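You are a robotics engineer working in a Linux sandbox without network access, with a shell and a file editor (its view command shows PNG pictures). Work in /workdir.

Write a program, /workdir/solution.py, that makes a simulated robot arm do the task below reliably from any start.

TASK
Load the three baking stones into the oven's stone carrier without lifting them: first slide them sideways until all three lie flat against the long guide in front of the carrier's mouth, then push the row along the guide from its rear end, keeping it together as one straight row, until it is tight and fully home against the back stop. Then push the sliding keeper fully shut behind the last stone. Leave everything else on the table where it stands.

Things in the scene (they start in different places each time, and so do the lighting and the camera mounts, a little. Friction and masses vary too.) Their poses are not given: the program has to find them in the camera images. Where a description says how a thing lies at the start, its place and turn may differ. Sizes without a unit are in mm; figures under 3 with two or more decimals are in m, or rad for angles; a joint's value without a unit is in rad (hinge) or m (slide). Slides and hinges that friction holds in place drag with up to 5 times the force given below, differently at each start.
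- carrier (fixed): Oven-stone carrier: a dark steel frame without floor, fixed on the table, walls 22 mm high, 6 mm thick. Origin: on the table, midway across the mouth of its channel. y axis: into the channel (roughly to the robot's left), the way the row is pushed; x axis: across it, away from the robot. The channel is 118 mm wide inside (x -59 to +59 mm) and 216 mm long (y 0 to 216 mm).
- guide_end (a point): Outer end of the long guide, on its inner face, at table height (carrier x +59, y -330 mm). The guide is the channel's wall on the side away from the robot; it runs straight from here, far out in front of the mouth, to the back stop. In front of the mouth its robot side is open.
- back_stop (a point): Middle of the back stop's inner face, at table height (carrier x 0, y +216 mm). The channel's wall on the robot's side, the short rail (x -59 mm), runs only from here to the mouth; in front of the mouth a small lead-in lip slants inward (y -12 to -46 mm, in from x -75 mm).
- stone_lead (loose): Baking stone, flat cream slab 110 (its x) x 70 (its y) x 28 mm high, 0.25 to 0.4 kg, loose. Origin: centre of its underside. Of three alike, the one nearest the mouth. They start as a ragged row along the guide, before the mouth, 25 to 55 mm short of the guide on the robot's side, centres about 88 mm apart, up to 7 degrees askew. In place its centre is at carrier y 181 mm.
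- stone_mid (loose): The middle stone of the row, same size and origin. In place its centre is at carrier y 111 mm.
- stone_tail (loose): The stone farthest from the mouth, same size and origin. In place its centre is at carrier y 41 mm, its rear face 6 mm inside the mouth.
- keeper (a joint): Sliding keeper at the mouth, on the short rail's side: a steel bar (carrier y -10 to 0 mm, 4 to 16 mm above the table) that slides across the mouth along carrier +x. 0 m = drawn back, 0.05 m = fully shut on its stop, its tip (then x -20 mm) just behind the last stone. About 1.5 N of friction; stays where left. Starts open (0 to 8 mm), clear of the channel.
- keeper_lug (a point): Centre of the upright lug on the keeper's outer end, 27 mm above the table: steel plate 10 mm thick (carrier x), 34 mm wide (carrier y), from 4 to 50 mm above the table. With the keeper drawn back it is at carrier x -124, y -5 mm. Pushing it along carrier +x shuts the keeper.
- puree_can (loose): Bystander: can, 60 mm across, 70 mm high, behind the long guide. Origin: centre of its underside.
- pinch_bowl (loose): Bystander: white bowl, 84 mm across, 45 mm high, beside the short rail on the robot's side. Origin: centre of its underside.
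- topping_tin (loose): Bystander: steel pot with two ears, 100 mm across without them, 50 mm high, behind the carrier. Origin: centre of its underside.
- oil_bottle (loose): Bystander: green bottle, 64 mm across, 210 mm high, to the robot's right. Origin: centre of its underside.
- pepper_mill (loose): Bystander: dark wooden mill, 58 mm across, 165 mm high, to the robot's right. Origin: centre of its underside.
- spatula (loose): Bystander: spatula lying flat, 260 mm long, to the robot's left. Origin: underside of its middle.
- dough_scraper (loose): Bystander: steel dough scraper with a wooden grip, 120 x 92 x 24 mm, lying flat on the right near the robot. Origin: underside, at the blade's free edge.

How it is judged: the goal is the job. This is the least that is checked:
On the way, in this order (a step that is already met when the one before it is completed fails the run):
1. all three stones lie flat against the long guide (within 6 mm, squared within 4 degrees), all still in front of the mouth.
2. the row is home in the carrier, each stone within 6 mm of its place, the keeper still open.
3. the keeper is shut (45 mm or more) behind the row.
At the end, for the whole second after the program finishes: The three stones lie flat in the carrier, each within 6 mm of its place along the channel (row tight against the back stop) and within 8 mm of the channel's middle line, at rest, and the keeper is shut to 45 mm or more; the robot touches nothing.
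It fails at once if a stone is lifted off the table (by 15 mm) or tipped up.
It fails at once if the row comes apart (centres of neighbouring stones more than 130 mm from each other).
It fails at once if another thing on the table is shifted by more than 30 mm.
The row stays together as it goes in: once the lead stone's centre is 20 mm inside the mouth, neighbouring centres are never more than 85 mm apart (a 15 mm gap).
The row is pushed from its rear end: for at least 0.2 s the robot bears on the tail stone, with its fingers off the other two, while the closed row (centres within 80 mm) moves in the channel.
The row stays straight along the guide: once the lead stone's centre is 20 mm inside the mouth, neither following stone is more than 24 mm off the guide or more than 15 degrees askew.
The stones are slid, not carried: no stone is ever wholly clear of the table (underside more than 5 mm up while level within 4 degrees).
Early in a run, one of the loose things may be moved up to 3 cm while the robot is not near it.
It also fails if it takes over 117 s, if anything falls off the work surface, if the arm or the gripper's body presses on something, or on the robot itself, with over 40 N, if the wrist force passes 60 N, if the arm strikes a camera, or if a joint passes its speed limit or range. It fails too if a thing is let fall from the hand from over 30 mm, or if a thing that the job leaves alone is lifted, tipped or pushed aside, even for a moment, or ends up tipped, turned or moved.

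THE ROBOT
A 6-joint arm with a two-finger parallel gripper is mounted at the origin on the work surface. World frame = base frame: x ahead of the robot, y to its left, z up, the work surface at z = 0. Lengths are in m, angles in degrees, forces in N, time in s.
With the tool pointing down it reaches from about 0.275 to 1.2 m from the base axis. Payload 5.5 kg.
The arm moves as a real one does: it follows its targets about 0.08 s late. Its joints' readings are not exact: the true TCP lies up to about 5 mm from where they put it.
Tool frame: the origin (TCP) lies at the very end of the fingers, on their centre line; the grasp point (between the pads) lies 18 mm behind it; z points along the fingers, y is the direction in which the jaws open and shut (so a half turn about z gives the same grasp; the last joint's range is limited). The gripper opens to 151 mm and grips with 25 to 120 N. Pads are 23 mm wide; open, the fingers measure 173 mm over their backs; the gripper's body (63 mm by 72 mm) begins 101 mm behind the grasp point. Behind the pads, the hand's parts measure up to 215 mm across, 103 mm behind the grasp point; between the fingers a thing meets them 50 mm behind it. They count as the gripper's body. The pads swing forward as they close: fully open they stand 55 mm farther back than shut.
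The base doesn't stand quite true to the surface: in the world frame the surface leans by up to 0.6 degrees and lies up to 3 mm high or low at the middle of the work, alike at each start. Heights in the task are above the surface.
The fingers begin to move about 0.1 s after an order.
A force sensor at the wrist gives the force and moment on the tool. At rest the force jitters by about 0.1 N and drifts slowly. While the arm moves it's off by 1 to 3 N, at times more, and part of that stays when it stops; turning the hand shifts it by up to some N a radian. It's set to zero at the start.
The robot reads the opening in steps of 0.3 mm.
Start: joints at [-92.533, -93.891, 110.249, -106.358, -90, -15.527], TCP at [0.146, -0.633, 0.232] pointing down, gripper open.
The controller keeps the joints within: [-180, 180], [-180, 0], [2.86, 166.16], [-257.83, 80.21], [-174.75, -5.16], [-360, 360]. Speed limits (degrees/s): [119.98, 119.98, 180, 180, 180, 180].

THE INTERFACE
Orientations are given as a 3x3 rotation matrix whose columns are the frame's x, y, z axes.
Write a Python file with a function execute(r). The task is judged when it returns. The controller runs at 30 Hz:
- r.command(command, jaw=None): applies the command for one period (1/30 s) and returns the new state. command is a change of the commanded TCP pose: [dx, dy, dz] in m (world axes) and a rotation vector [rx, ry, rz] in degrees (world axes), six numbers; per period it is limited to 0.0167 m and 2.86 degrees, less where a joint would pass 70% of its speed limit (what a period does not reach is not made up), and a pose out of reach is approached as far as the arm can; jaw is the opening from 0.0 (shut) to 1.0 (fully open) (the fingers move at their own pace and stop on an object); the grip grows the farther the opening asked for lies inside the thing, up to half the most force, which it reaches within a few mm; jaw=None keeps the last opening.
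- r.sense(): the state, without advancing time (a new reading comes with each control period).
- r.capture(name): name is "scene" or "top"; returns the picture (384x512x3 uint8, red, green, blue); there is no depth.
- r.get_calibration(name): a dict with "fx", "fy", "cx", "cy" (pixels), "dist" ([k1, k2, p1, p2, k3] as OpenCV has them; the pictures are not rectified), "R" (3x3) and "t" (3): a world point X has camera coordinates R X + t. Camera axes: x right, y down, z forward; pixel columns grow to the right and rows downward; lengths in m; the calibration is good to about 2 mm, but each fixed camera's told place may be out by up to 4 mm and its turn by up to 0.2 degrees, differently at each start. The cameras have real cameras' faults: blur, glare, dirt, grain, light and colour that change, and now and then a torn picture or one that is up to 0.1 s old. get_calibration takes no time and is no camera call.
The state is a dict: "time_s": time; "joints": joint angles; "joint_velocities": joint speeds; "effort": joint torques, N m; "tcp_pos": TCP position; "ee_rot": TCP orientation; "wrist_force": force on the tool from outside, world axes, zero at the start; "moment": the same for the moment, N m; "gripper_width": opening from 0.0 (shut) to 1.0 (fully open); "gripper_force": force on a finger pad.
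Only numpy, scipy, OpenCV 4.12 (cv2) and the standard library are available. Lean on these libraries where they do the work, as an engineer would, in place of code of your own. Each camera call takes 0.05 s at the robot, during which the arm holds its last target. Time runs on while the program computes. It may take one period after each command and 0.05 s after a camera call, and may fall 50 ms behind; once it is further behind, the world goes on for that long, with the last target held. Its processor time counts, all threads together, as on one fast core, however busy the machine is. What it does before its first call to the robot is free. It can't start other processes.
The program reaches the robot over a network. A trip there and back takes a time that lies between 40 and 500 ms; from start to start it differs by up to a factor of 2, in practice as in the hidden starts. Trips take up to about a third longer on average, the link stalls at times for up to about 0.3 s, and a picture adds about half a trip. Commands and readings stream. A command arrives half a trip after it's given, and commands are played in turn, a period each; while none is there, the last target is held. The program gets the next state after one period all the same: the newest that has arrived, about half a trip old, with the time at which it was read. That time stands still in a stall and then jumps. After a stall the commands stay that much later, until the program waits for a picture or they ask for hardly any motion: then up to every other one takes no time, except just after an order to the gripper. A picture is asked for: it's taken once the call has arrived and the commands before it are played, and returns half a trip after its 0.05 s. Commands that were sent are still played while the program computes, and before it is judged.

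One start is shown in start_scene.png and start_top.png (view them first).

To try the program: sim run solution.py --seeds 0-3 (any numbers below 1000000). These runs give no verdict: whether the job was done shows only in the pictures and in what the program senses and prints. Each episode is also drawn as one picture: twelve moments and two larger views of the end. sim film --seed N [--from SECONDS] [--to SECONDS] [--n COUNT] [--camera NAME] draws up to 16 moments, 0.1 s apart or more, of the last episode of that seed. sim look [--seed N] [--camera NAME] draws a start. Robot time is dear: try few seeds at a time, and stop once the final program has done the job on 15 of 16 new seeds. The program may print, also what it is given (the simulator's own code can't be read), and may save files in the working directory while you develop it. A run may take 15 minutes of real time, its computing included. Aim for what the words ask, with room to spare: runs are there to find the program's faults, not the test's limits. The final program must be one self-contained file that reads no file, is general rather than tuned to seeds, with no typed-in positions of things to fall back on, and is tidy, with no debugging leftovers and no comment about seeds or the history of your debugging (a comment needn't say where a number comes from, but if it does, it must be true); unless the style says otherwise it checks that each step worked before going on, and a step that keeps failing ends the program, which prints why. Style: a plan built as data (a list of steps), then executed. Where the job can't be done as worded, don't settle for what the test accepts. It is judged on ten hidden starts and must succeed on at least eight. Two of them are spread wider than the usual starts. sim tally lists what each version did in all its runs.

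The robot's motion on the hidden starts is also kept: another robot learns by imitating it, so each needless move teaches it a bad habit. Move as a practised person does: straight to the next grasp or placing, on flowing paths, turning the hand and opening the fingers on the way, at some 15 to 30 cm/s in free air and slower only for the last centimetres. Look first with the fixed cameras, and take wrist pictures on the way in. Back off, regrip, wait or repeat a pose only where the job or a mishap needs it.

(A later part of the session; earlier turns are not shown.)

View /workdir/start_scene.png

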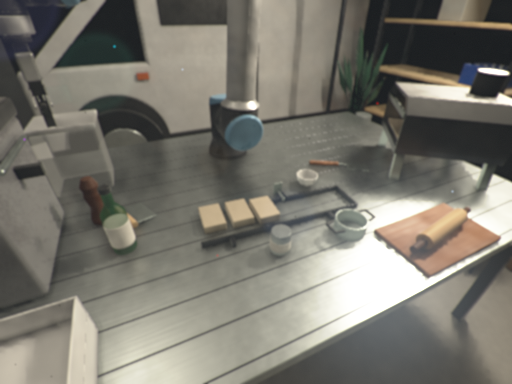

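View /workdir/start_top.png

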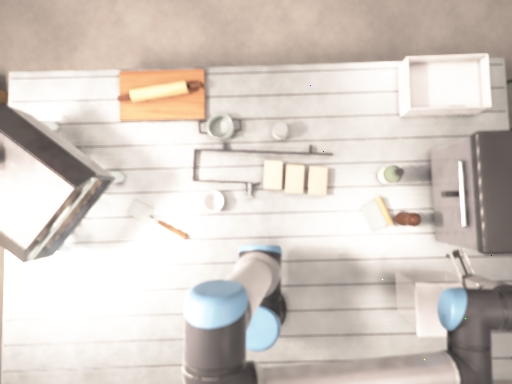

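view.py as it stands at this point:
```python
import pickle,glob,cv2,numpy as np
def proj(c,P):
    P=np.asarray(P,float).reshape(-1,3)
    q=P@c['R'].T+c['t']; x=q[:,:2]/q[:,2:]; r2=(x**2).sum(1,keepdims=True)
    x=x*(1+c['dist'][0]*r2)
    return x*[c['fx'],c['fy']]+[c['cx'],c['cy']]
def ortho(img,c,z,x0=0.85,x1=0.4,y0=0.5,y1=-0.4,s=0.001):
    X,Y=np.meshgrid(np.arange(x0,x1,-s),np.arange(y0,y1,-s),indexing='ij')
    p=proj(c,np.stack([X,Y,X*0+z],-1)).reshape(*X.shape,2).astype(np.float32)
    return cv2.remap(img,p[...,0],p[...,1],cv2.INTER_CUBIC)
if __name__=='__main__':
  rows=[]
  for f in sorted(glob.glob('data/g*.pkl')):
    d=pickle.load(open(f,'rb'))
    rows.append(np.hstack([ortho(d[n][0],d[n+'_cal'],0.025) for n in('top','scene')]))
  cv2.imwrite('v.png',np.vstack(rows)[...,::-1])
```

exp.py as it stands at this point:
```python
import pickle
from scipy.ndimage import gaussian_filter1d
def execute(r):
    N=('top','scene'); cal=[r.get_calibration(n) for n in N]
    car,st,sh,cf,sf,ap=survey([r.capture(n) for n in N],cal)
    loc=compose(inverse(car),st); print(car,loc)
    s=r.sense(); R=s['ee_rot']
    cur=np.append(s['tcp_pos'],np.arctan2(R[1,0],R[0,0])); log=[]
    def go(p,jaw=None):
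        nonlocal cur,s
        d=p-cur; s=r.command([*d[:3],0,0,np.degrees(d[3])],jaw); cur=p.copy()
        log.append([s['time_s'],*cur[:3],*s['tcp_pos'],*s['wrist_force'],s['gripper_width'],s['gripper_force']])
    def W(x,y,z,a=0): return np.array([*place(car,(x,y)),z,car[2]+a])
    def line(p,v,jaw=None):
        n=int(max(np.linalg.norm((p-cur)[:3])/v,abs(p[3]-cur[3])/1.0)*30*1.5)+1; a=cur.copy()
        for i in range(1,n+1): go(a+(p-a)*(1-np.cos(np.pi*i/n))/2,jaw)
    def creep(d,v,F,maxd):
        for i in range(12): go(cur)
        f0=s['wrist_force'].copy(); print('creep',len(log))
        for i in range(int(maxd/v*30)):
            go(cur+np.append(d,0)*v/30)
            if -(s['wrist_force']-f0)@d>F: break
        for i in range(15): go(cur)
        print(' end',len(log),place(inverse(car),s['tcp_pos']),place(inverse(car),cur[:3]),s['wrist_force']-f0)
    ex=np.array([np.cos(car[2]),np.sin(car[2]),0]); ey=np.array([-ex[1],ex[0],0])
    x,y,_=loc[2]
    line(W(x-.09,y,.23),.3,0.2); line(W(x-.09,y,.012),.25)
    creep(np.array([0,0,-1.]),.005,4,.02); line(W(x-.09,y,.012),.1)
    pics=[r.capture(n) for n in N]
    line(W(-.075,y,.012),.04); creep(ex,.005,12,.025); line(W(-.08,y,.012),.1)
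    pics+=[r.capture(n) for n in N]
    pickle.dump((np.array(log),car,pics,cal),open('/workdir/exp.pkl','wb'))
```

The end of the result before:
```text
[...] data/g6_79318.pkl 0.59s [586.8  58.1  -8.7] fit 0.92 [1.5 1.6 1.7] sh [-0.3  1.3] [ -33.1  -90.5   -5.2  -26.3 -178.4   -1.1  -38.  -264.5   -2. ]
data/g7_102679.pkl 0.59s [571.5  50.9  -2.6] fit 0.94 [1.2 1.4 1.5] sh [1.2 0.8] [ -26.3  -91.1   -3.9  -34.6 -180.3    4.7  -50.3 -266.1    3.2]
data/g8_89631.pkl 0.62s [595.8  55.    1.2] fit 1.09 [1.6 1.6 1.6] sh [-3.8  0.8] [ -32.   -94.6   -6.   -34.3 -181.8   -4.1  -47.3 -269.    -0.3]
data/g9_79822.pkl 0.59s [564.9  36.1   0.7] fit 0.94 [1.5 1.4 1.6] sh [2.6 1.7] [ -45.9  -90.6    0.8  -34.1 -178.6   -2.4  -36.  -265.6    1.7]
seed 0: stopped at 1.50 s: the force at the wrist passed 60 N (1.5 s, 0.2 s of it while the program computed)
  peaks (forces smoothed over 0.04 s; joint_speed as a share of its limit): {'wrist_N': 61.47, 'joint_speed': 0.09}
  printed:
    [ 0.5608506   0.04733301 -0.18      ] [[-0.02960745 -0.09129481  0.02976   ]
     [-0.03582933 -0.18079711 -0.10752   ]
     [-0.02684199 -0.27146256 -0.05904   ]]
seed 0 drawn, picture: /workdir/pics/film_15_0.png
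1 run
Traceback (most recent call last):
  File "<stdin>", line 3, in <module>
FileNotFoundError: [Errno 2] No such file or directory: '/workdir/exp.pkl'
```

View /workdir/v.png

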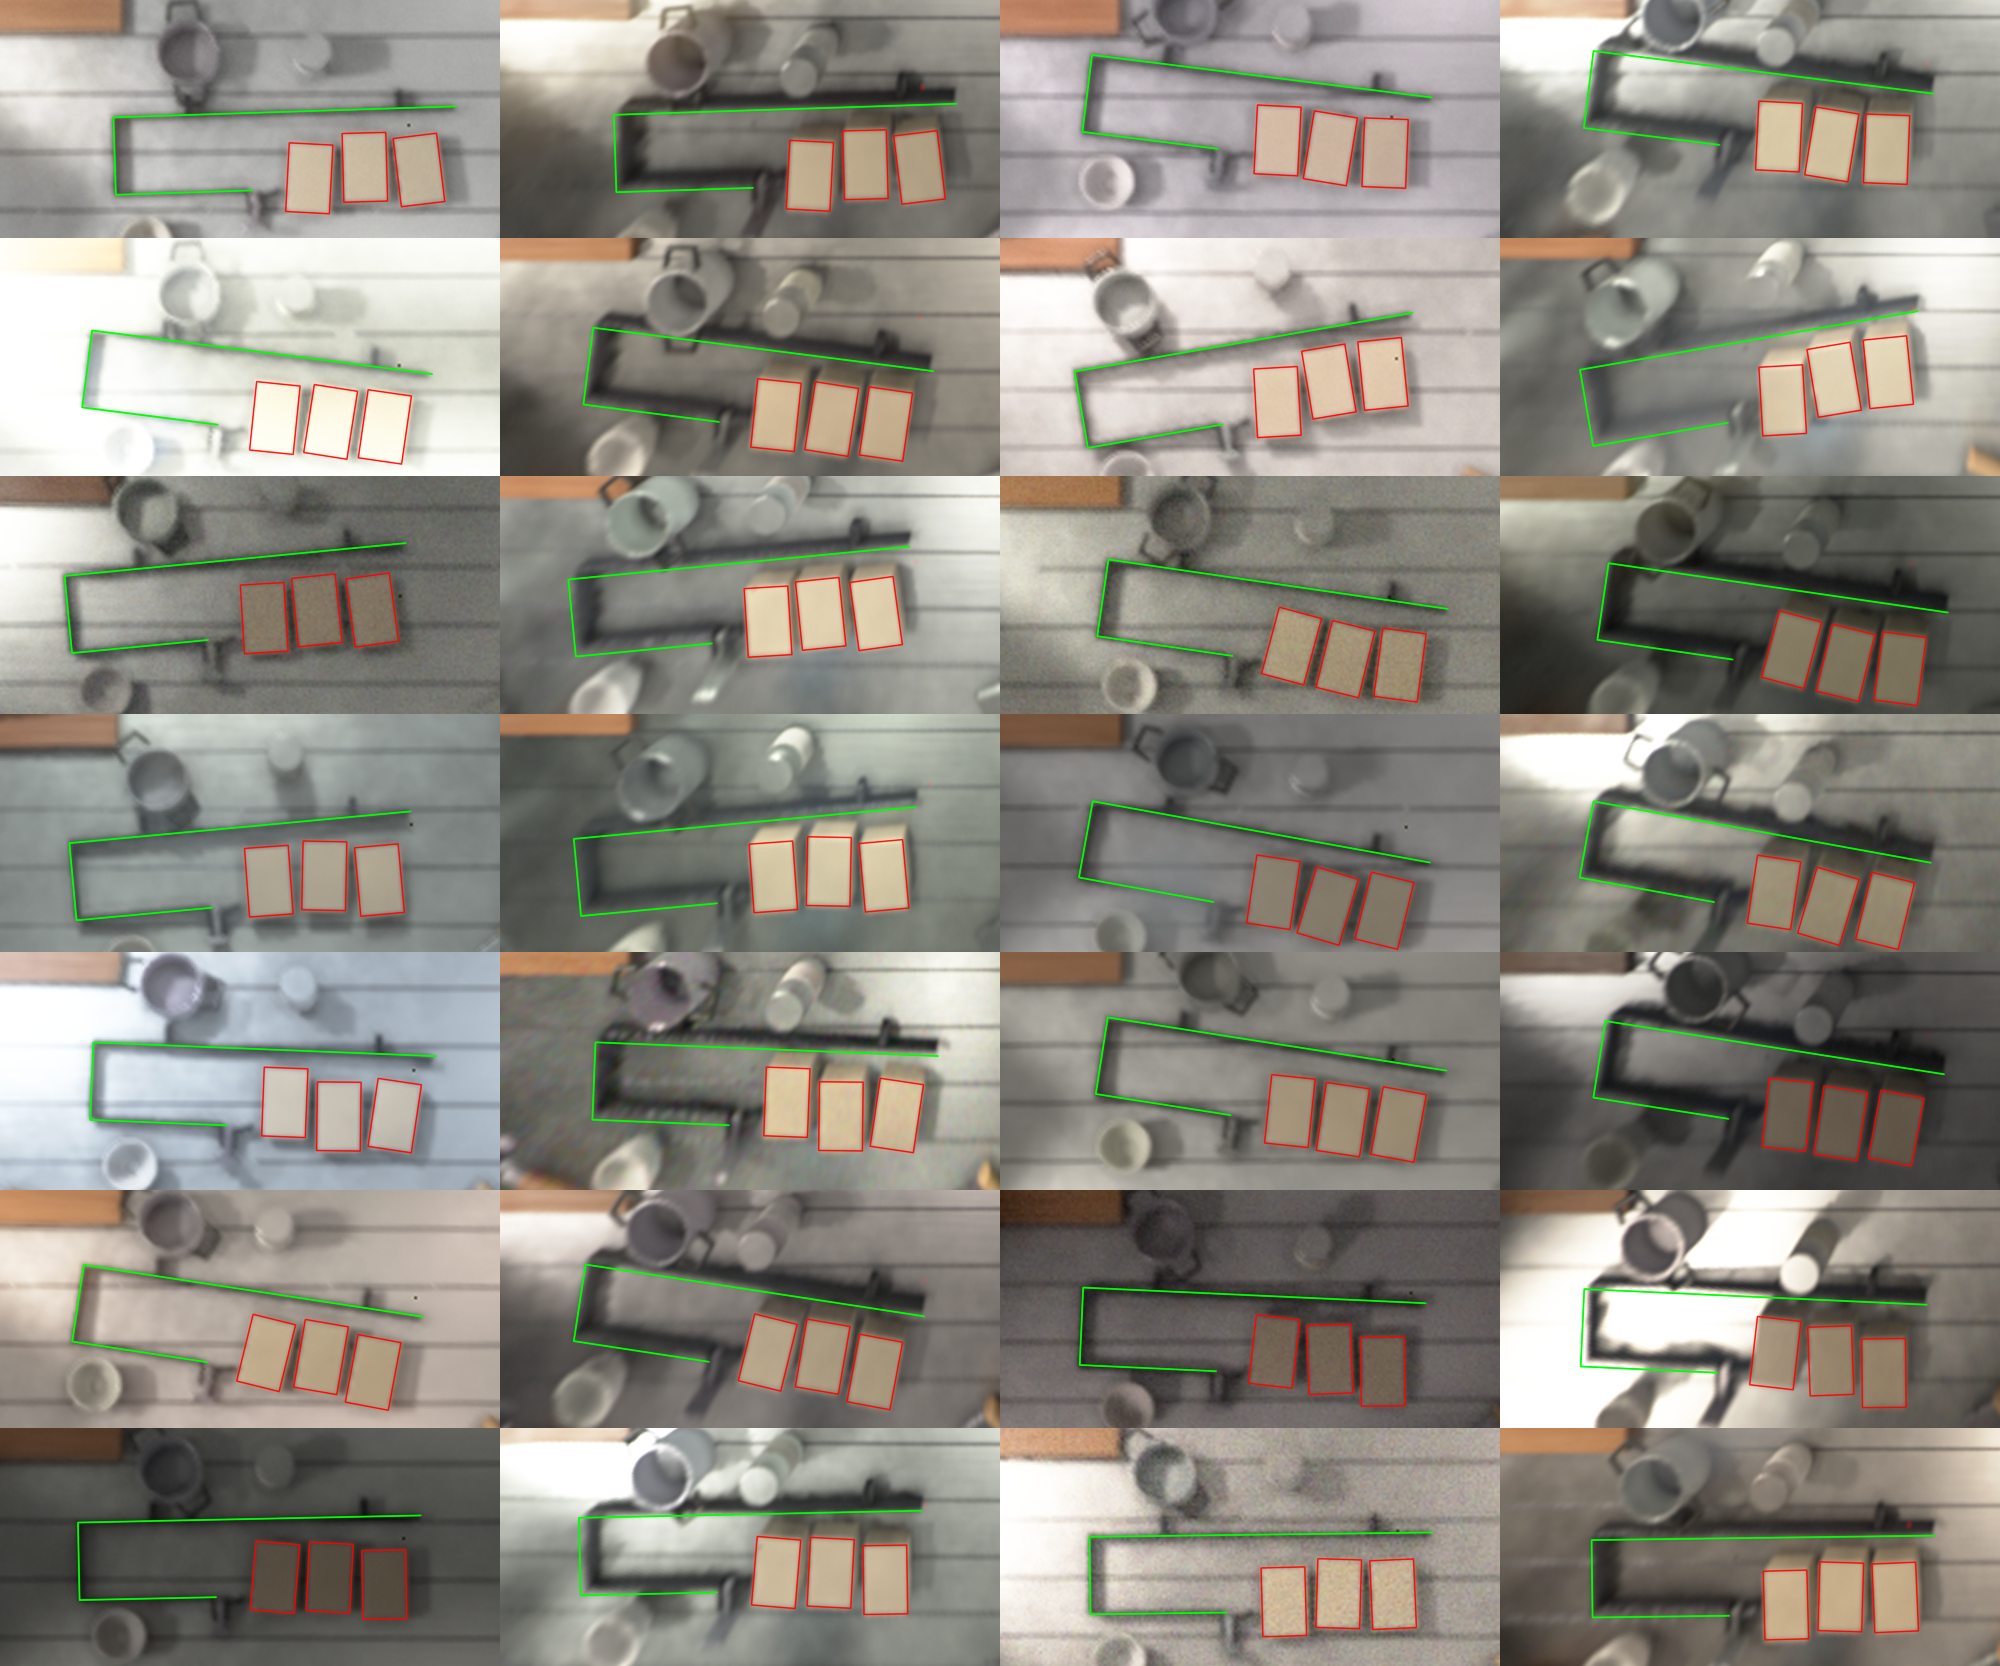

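```bash
cd /workdir; sim film --seed 0 --from 0.9 --to 1.5 --n 4 --camera scene; python3 - <<'E'
import pickle,glob,cv2,numpy as np
rows=[]
for f in ['g3_89743','g0_93435','g8_89631']:
    d=pickle.load(open('data/%s.pkl'%f,'rb'))
    a=cv2.resize(np.mean(d['scene'],0)[0:220,0:170],None,fx=3,fy=3,interpolation=cv2.INTER_CUBIC)
    b=cv2.resize(np.mean(d['top'],0)[164:384,342:512],None,fx=3,fy=3,interpolation=cv2.INTER_CUBIC)
    rows.append(np.vstack([a,b]))
im=np.clip(np.hstack(rows),0,255)
cv2.imwrite('v.png',(255*(im/255)**.8)[...,::-1].astype(np.uint8))
E
```

View /workdir/v.png

View /workdir/pics/film_15_0.png

```text
picture: /workdir/pics/part_0_0.png
```

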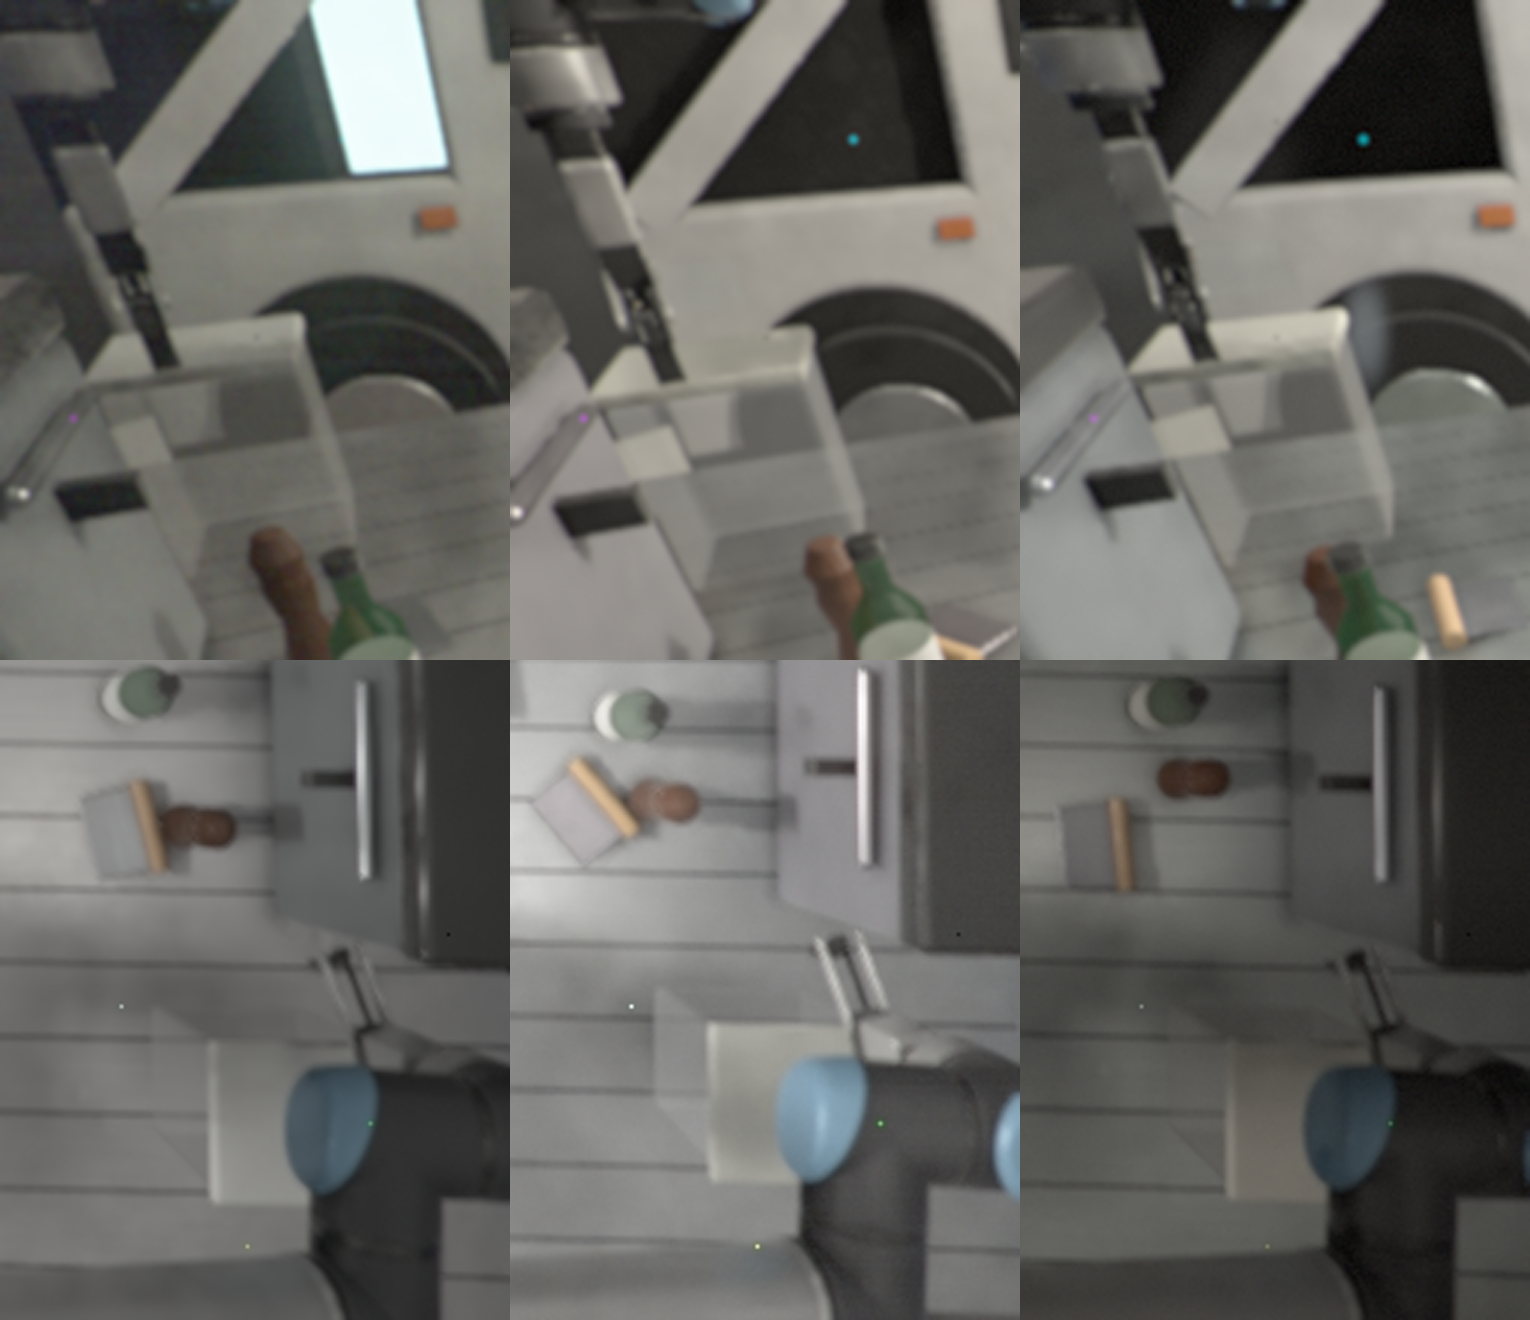

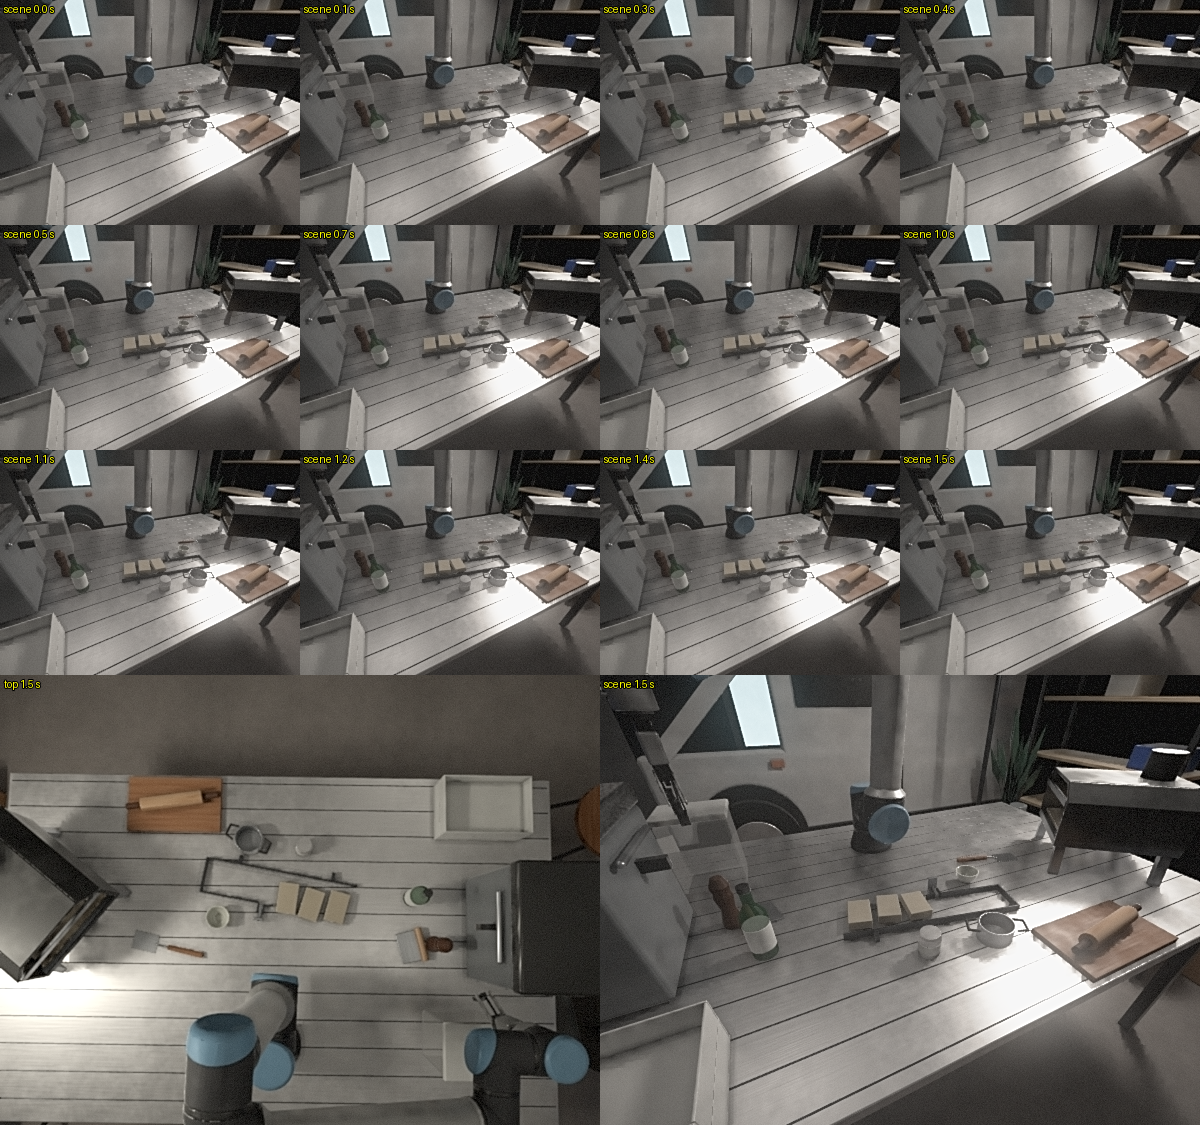

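```bash
cd /workdir; python3 - <<'E'
from view import *
from scipy.optimize import least_squares
def tri(f,t,s):
    d=pickle.load(open('data/%s.pkl'%f,'rb'))
    o=least_squares(lambda P:np.r_[proj(d['top_cal'],P)[0]-t,proj(d['scene_cal'],P)[0]-s],[.2,-.5,.2]);print(o.x.round(3),o.fun.round(1))
T=lambda x,y,k=0:(342+(x-510*k)/3,164+(y-660)/3); S=lambda x,y,k=0:((x-510*k)/3,y/3)
tri('g3_89743',T(210,1203),S(303,315))
tri('g3_89743',T(210,1042),S(303,352))
tri('g0_93435',T(708,1181,1),S(812,328,1))
tri('g0_93435',T(708,1023,1),S(810,368,1))
tri('g8_89631',T(1228,1197,2),S(1347,310,2))
tri('g8_89631',T(1228,1040,2),S(1345,345,2))
tri('g3_89743',T(340,955),S(165,360))
E
```

```text
[-0.035 -0.512  0.262] [ 0.3 -0.   0.4  0. ]
[ 0.134 -0.511  0.263] [-0.7  0.  -0.7 -0. ]
[-0.036 -0.514  0.256] [-0.3  0.  -0.3  0. ]
[ 0.135 -0.511  0.256] [-1.3  0.1 -1.2  0. ]
[-0.032 -0.513  0.258] [-0.6  0.  -0.7 -0. ]
[ 0.135 -0.508  0.261] [-2.1  0.1 -2.  -0.1]
[ 0.232 -0.625  0.303] [-3.7  0.6 -3.  -0.1]
```

```bash
cd /workdir; sed -i 's/    line(W(x-.09,y,.23),.3,0.2); /    line(cur+[.12,.18,.04,.3],.3); line(W(x-.09,y,.2),.3,0.2); /' exp.py
cat head.py vis.py exp.py > e1.py; sim run e1.py --seeds 0
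python3 - <<'E'
import pickle,numpy as np,cv2
np.set_printoptions(precision=2,suppress=True,linewidth=200,threshold=100000)
L,car,pics,cal=pickle.load(open('/workdir/exp.pkl','rb'))
L[:,1:7]*=1e3
for i in list(range(0,len(L),3)): print(i,L[i])
cv2.imwrite('/workdir/v.png',cv2.resize(np.vstack([np.hstack(pics[:2]),np.hstack(pics[2:])]),None,fx=1.8,fy=1.8,interpolation=cv2.INTER_CUBIC)[...,::-1])
E
```

View /workdir/v.png

```text
seed 0: stopped at 8.37 s: the force at the wrist passed 60 N (8.37 s, 0.07 s of it while the program computed)
  peaks (forces smoothed over 0.04 s; joint_speed as a share of its limit): {'wrist_N': 62.31, 'joint_speed': 0.27}
  printed:
    [ 0.5608506   0.04733301 -0.18      ] [[-0.02960745 -0.09129481  0.02976   ]
     [-0.03582933 -0.18079711 -0.10752   ]
     [-0.02684199 -0.27146256 -0.05904   ]]
    creep 125
seed 0 drawn, picture: /workdir/pics/film_16_0.png
1 run
Traceback (most recent call last):
  File "<stdin>", line 3, in <module>
FileNotFoundError: [Errno 2] No such file or directory: '/workdir/exp.pkl'
```

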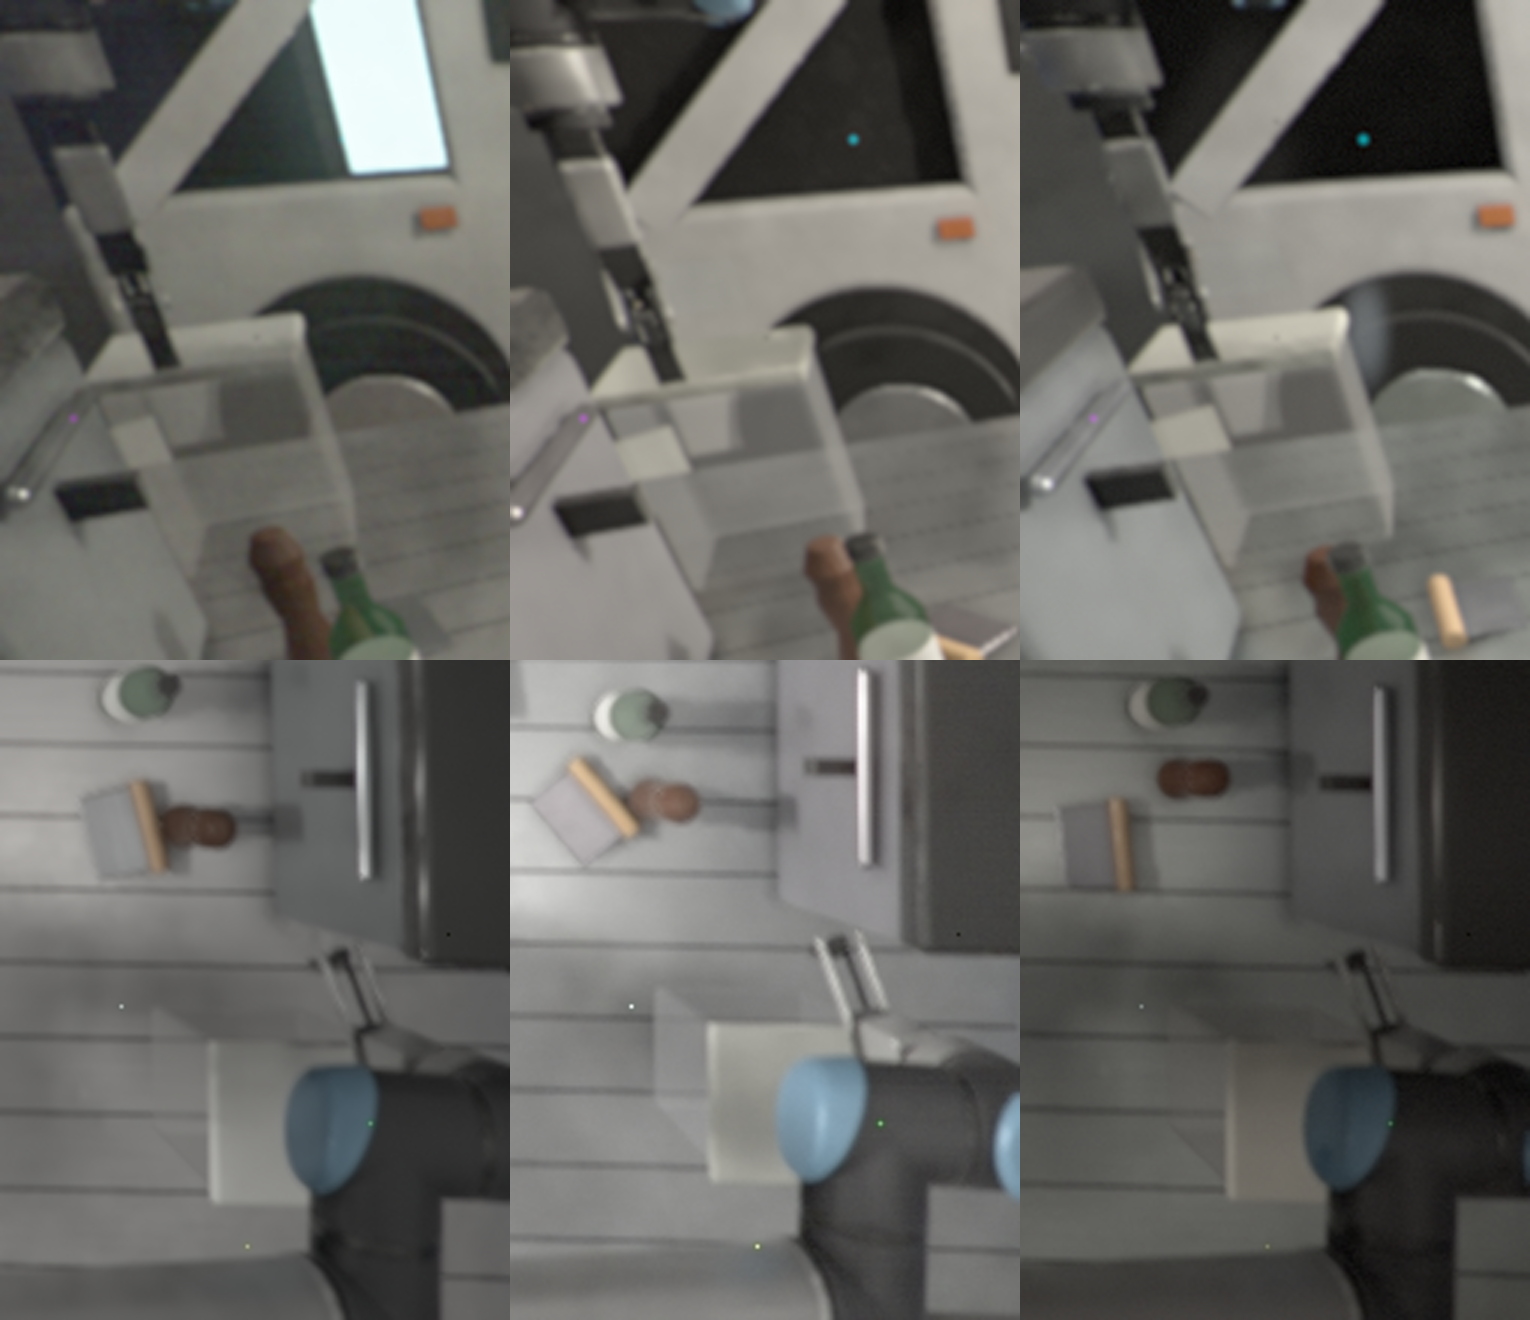

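```bash
cd /workdir; python3 - <<'E'
s=open('exp.py').read()
a=s.index("    creep(np.array([0,0,-1.])")
s=s[:a]+'''    pics=[]
    def save(): pickle.dump((np.array(log),car,pics,cal),open('/workdir/exp.pkl','wb'))
    pics+=[r.capture(n) for n in N]
    line(W(-.072,y,.012),.04); creep(ex,.002,10,.025); save(); line(W(-.08,y,.012),.1)
    pics+=[r.capture(n) for n in N]; save()
    line(W(-.09,y-.05,.045,-.5),.15); line(W(0,y-.065,.045,-np.pi/2),.15); line(W(0,y-.065,.012,-np.pi/2),.15)
    line(W(0,y-.04,.012,-np.pi/2),.04)
    pics+=[r.capture(n) for n in N]; save()
'''
open('exp.py','w').write(s)
E
cat head.py vis.py exp.py > e1.py; sim run e1.py --seeds 0
python3 - <<'E'
import pickle,numpy as np,cv2
np.set_printoptions(precision=2,suppress=True,linewidth=200,threshold=100000)
L,car,pics,cal=pickle.load(open('/workdir/exp.pkl','rb'))
L[:,1:7]*=1e3
for i in list(range(0,len(L),4)): print(i,L[i])
cv2.imwrite('/workdir/v.png',cv2.resize(np.vstack([np.hstack([pics[i][40:300,100:420],pics[i+1][40:300,100:420]]) for i in (0,2,4)]),None,fx=2.5,fy=2.5,interpolation=cv2.INTER_CUBIC)[...,::-1])
E
```

```text
seed 0: ran (18.21 s, 0.2 s of it while the program computed)
  peaks (forces smoothed over 0.04 s; joint_speed as a share of its limit): {'wrist_N': 24.03, 'joint_speed': 0.35}
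  printed:
    [ 0.5608506   0.04733301 -0.18      ] [[-0.02960745 -0.09129481  0.02976   ]
     [-0.03582933 -0.18079711 -0.10752   ]
     [-0.02684199 -0.27146256 -0.05904   ]]
    creep 176
     end 288 [-0.06661138 -0.27159944  0.01178495] [-0.06553333 -0.27146256  0.012     ] [-17.2237602    2.52356311  15.79825707]
seed 0 drawn, picture: /workdir/pics/film_17_0.png
1 run
0 [   0.9   146.41 -632.99  232.1   146.15 -633.37  232.01   -0.01    0.03    0.12    1.      0.  ]
4 [   1.03  152.44 -623.94  234.11  146.15 -633.37  232.01    0.03    0.07    0.11    1.      0.  ]
8 [   1.19  165.73 -604.01  238.54  146.44 -632.95  232.08   -0.48   -0.61   -0.15    1.      0.  ]
12 [   1.31  184.48 -575.89  244.79  149.07 -628.89  232.88   -1.7    -1.02   -0.36    1.      0.  ]
16 [   1.45  206.15 -543.37  252.01  159.95 -612.59  236.47   -0.83   -1.56   -0.32    1.      0.  ]
20 [   1.57  227.83 -510.86  259.24  174.4  -591.02  241.32   -1.21   -0.62   -0.22    1.      0.  ]
24 [   1.71  246.57 -482.74  265.49  196.21 -558.45  248.66    0.08    0.09   -0.3     1.      0.  ]
28 [   1.83  259.86 -462.81  269.91  216.81 -527.62  255.58   -0.19    0.51   -0.07    1.      0.  ]
32 [   1.95  265.9  -453.76  271.93  234.93 -500.48  261.69    1.04    0.73   -0.3     1.      0.  ]
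36 [   2.1   267.58 -450.59  271.22  253.58 -472.42  267.93    0.09    1.15    0.51    1.      0.  ]
40 [   2.24  273.83 -438.48  267.8   263.84 -456.98  271.38    0.31    1.07    0.33    1.      0.  ]
44 [   2.39  284.56 -417.65  261.91  266.87 -452.18  271.79   -0.98   -0.85   -0.23    0.99    0.  ]
48 [   2.51  298.94 -389.74  254.01  270.63 -444.82  269.61   -1.42   -1.38   -0.35    0.9     0.  ]
52 [   2.62  315.86 -356.89  244.72  278.02 -430.44  265.46   -0.82   -1.18    0.11    0.78    0.  ]
56 [   2.79  334.01 -321.66  234.75  294.04 -399.51  256.77   -0.63   -0.35   -0.84    0.56    0.  ]
60 [   2.92  351.99 -286.77  224.88  309.18 -370.22  248.5     0.     -0.31   -0.4     0.43    0.  ]
64 [   3.03  368.39 -254.93  215.87  324.71 -340.12  239.99   -0.41   -0.81    1.04    0.3     0.  ]
68 [   3.18  381.96 -228.6   208.42  345.13 -300.46  228.76   -1.     -0.46   -0.56    0.2     0.  ]
72 [   3.32  391.63 -209.83  203.11  362.22 -267.19  219.35   -0.14   -1.08   -0.26    0.2     0.  ]
76 [   3.46  396.66 -200.06  200.35  377.75 -236.9   210.78   -0.76    0.73    0.04    0.2     0.  ]
80 [   3.58  397.3  -198.83  198.4   387.56 -217.69  205.33   -0.65    0.22   -0.48    0.2     0.  ]
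84 [   3.69  397.3  -198.83  185.92  394.07 -204.93  201.71   -0.76    0.38   -0.36    0.2     0.  ]
88 [   3.85  397.3  -198.83  162.65  397.23 -198.95  199.62   -1.04   -0.15    0.79    0.2     0.  ]
92 [   3.98  397.3  -198.83  131.72  397.52 -199.02  191.92   -1.57   -0.22    1.53    0.2     0.  ]
96 [   4.12  397.3  -198.83   97.33  397.57 -199.11  172.79   -0.82   -1.      1.05    0.2     0.  ]
100 [   4.25  397.3  -198.83   64.1   397.55 -199.1   144.52   -1.04   -0.93    1.05    0.2     0.  ]
104 [   4.38  397.3  -198.83   36.53  397.5  -199.04  113.2    -1.83    0.43    0.25    0.2     0.  ]
108 [   4.51  397.3  -198.83   18.35  397.4  -198.93   78.96   -0.97   -0.35   -0.71    0.2     0.  ]
112 [   4.65  397.3  -198.83   12.    397.25 -198.76   46.69   -0.78   -0.4    -1.1     0.2     0.  ]
116 [   5.62  397.96 -198.95   12.    397.3  -198.82   12.     -1.33   -0.33    0.07    0.2     0.  ]
120 [   5.74  399.92 -199.3    12.    397.3  -198.82   12.     -1.17   -0.31   -0.02    0.2     0.  ]
124 [   5.88  403.05 -199.87   12.    397.78 -198.9    11.99   -1.35   -0.47    0.04    0.2     0.  ]
128 [   6.01  407.17 -200.62   12.    399.43 -199.21   12.     -1.37   -0.12    0.13    0.2     0.  ]
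132 [   6.14  412.02 -201.51   12.    402.14 -199.69   11.96   -1.51   -0.19   -0.06    0.2     0.  ]
136 [   6.27  417.32 -202.47   12.    405.74 -200.35   11.99   -1.59   -0.64   -0.15    0.2     0.  ]
140 [   6.41  422.74 -203.46   12.    410.39 -201.2    11.99   -1.34   -0.31   -0.07    0.2     0.  ]
144 [   6.54  427.95 -204.4    12.    415.51 -202.15   11.99   -3.19   -1.63    0.2     0.2     0.57]
148 [   6.66  432.65 -205.26   12.    420.19 -203.     11.97   -1.65   -0.23    0.16    0.2     0.37]
152 [   6.81  436.54 -205.97   12.    426.16 -204.07   11.96   -1.96   -0.69   -0.33    0.2     0.34]
156 [   6.94  439.39 -206.49   12.    431.04 -204.94   11.94   -2.     -0.13    0.03    0.2     0.36]
160 [   7.07  441.04 -206.79   12.    434.99 -205.66   11.99   -2.08   -0.27   -0.09    0.2     0.36]
164 [   7.22  441.41 -206.85   12.    438.61 -206.32   11.96   -2.      0.05    0.      0.2     0.39]
168 [   7.35  441.41 -206.85   12.    440.58 -206.68   11.95   -1.59   -0.13    0.16    0.2     0.38]
172 [   7.48  441.41 -206.85   12.    441.29 -206.81   11.95   -1.74   -0.24   -0.1     0.2     0.39]
176 [   7.61  441.48 -206.87   12.    441.33 -206.81   11.94   -1.86   -0.3     0.      0.2     0.4 ]
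180 [   7.72  441.74 -206.91   12.    441.33 -206.81   11.95   -1.96   -0.42   -0.02    0.2     0.38]
184 [   7.87  442.   -206.96   12.    441.34 -206.81   11.94   -2.06   -0.37    0.      0.2     0.45]
188 [   8.    442.27 -207.01   12.    441.53 -206.84   11.94   -1.91   -0.21   -0.01    0.2     0.4 ]
192 [   8.14  442.53 -207.06   12.    441.83 -206.89   11.94   -1.91   -0.24    0.17    0.2     0.4 ]
196 [   8.28  442.79 -207.1    12.    442.14 -206.95   11.94   -1.91   -0.29   -0.1     0.2     0.39]
200 [   8.41  443.05 -207.15   12.    442.37 -206.99   11.94   -2.01   -0.36    0.04    0.2     0.39]
204 [   8.55  443.32 -207.2    12.    442.62 -207.04   11.94   -2.13   -0.26   -0.03    0.2     0.4 ]
208 [   8.68  443.58 -207.25   12.    442.9  -207.09   11.94   -1.98   -0.38   -0.13    0.2     0.39]
212 [   8.79  443.84 -207.3    12.    443.13 -207.13   11.94   -1.83   -0.29   -0.08    0.2     0.39]
216 [   8.95  444.1  -207.34   12.    443.44 -207.18   11.94   -2.15   -0.26   -0.03    0.2     0.38]
220 [   9.06  444.37 -207.39   12.    443.66 -207.22   11.94   -2.08   -0.3    -0.06    0.2     0.38]
224 [   9.21  444.63 -207.44   12.    443.95 -207.28   11.94   -2.17   -0.49   -0.09    0.2     0.38]
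228 [   9.34  444.89 -207.49   12.    444.21 -207.32   11.94   -1.9    -0.26   -0.04    0.2     0.38]
232 [   9.45  445.15 -207.53   12.    444.4  -207.36   11.94   -1.99   -0.3    -0.1     0.2     0.38]
236 [   9.6   445.41 -207.58   12.    444.73 -207.42   11.93   -1.88   -0.4     0.06    0.2     0.37]
240 [   9.74  445.68 -207.63   12.    444.99 -207.46   11.93   -2.26   -0.38   -0.07    0.2     0.37]
244 [   9.87  445.94 -207.68   12.    445.24 -207.51   11.93   -2.06   -0.47   -0.21    0.2     0.37]
248 [  10.01  446.2  -207.72   12.    445.52 -207.56   11.93   -2.05   -0.49   -0.03    0.2     0.37]
252 [  10.14  446.46 -207.77   12.    445.78 -207.6    11.93   -2.1    -0.29   -0.02    0.2     0.37]
256 [  10.28  446.73 -207.82   12.    446.05 -207.65   11.93   -1.98   -0.57    0.06    0.2     0.37]
260 [  10.41  446.99 -207.87   12.    446.26 -207.69   11.92   -2.86   -0.36    0.33    0.2     0.74]
264 [  10.54  447.25 -207.92   12.    446.36 -207.74   11.89   -5.46    0.04    3.07    0.2     2.19]
268 [  10.67  447.51 -207.96   12.    446.45 -207.8    11.87   -8.52    0.44    5.97    0.2     3.75]
272 [  10.79  447.78 -208.01   12.    446.53 -207.84   11.84  -11.86    0.92    8.77    0.2     5.32]
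276 [  10.93  447.78 -208.01   12.    446.61 -207.89   11.81  -15.09    1.48   12.13    0.2     7.07]
280 [  11.08  447.78 -208.01   12.    446.69 -207.95   11.79  -18.63    2.01   15.43    0.2     8.87]
284 [  11.21  447.78 -208.01   12.    446.69 -207.95   11.78  -19.08    2.31   15.97    0.2     9.06]
288 [  11.34  447.07 -207.88   12.    446.69 -207.95   11.78  -19.      2.38   15.83    0.2     9.04]
292 [  11.48  436.22 -205.91   12.    446.69 -207.95   11.79  -19.06    2.31   15.88    0.2     9.03]
296 [  12.38  433.19 -206.3    12.61  433.55 -205.42   12.     -0.94   -0.26   -0.3     0.2     0.  ]
300 [  12.51  430.56 -212.95   17.24  433.54 -205.42   12.     -0.87   -0.23   -0.17    0.2     0.  ]
304 [  12.66  426.06 -224.3    25.14  433.28 -205.83   12.29   -0.55   -0.01   -0.03    0.2     0.  ]
308 [  12.76  421.   -237.06   34.03  432.14 -208.52   14.15   -1.04    0.5    -0.22    0.2     0.  ]
312 [  12.92  416.86 -247.51   41.3   427.86 -219.47   21.77   -0.98   -0.27   -0.57    0.2     0.  ]
316 [  13.05  414.84 -252.6    44.85  423.   -232.04   30.52   -0.86   -0.54    0.23    0.2     0.  ]
320 [  13.2   415.55 -253.11   45.    417.98 -244.98   39.54   -1.13   -0.52    0.72    0.2     0.  ]
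324 [  13.32  419.   -254.35   45.    415.47 -251.49   44.07   -1.03   -1.02    0.49    0.2     0.  ]
328 [  13.44  424.99 -256.51   45.    415.1  -253.     45.06   -1.47    0.4     0.19    0.2     0.  ]
332 [  13.59  433.12 -259.43   45.    417.68 -253.86   45.     -0.91    0.09   -0.34    0.2     0.  ]
336 [  13.73  442.86 -262.93   45.    423.24 -255.86   44.99   -1.03    0.39    0.13    0.2     0.  ]
340 [  13.87  453.56 -266.78   45.    430.82 -258.59   45.     -1.38    0.26    0.26    0.2     0.  ]
344 [  13.97  464.54 -270.72   45.    438.29 -261.29   45.01   -1.55    0.25    1.41    0.2     0.  ]
348 [  14.12  475.06 -274.51   45.    449.28 -265.24   45.02   -0.24    0.09    0.33    0.2     0.  ]
352 [  14.26  484.45 -277.88   45.    460.89 -269.42   45.01   -0.15   -0.12   -0.54    0.2     0.  ]
356 [  14.38  492.09 -280.63   45.    470.31 -272.81   45.01    0.11   -0.52    0.39    0.2     0.  ]
360 [  14.53  497.48 -282.57   45.    481.43 -276.81   45.01    0.37    0.27    0.45    0.2     0.  ]
364 [  14.64  500.26 -283.57   45.    488.76 -279.45   45.01    0.38   -0.32   -0.23    0.2     0.  ]
368 [  14.77  500.61 -283.69   41.85  494.89 -281.65   45.03    0.66    0.18    0.51    0.2     0.  ]
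372 [  14.92  500.61 -283.69   23.4   499.38 -283.27   45.      0.63   -0.52   -0.31    0.2     0.  ]
376 [  15.03  500.61 -283.69   12.    500.57 -283.72   44.78    0.13   -0.06    0.95    0.2     0.  ]
380 [  15.19  500.82 -282.56   12.    500.93 -283.98   30.22    0.99    0.26    0.81    0.2     0.  ]
384 [  15.32  501.4  -279.36   12.    500.41 -283.5    14.88    0.05   -0.13   -2.19    0.2     0.  ]
388 [  15.47  502.25 -274.69   12.    500.59 -282.84   11.82    0.28   -0.42   -0.11    0.2     0.  ]
392 [  15.6   503.21 -269.41   12.    501.19 -280.44   11.96    0.49   -0.78    0.16    0.2     0.  ]
396 [  15.72  504.11 -264.49   12.    501.91 -276.62   12.      0.85   -0.15    0.16    0.2     0.  ]
400 [  15.86  504.77 -260.86   12.    502.84 -271.5    12.      0.34    0.02   -0.14    0.2     0.  ]
404 [  15.99  505.08 -259.17   12.    503.77 -266.36   12.      0.13    0.1     0.16    0.2     0.  ]
```

View /workdir/v.png

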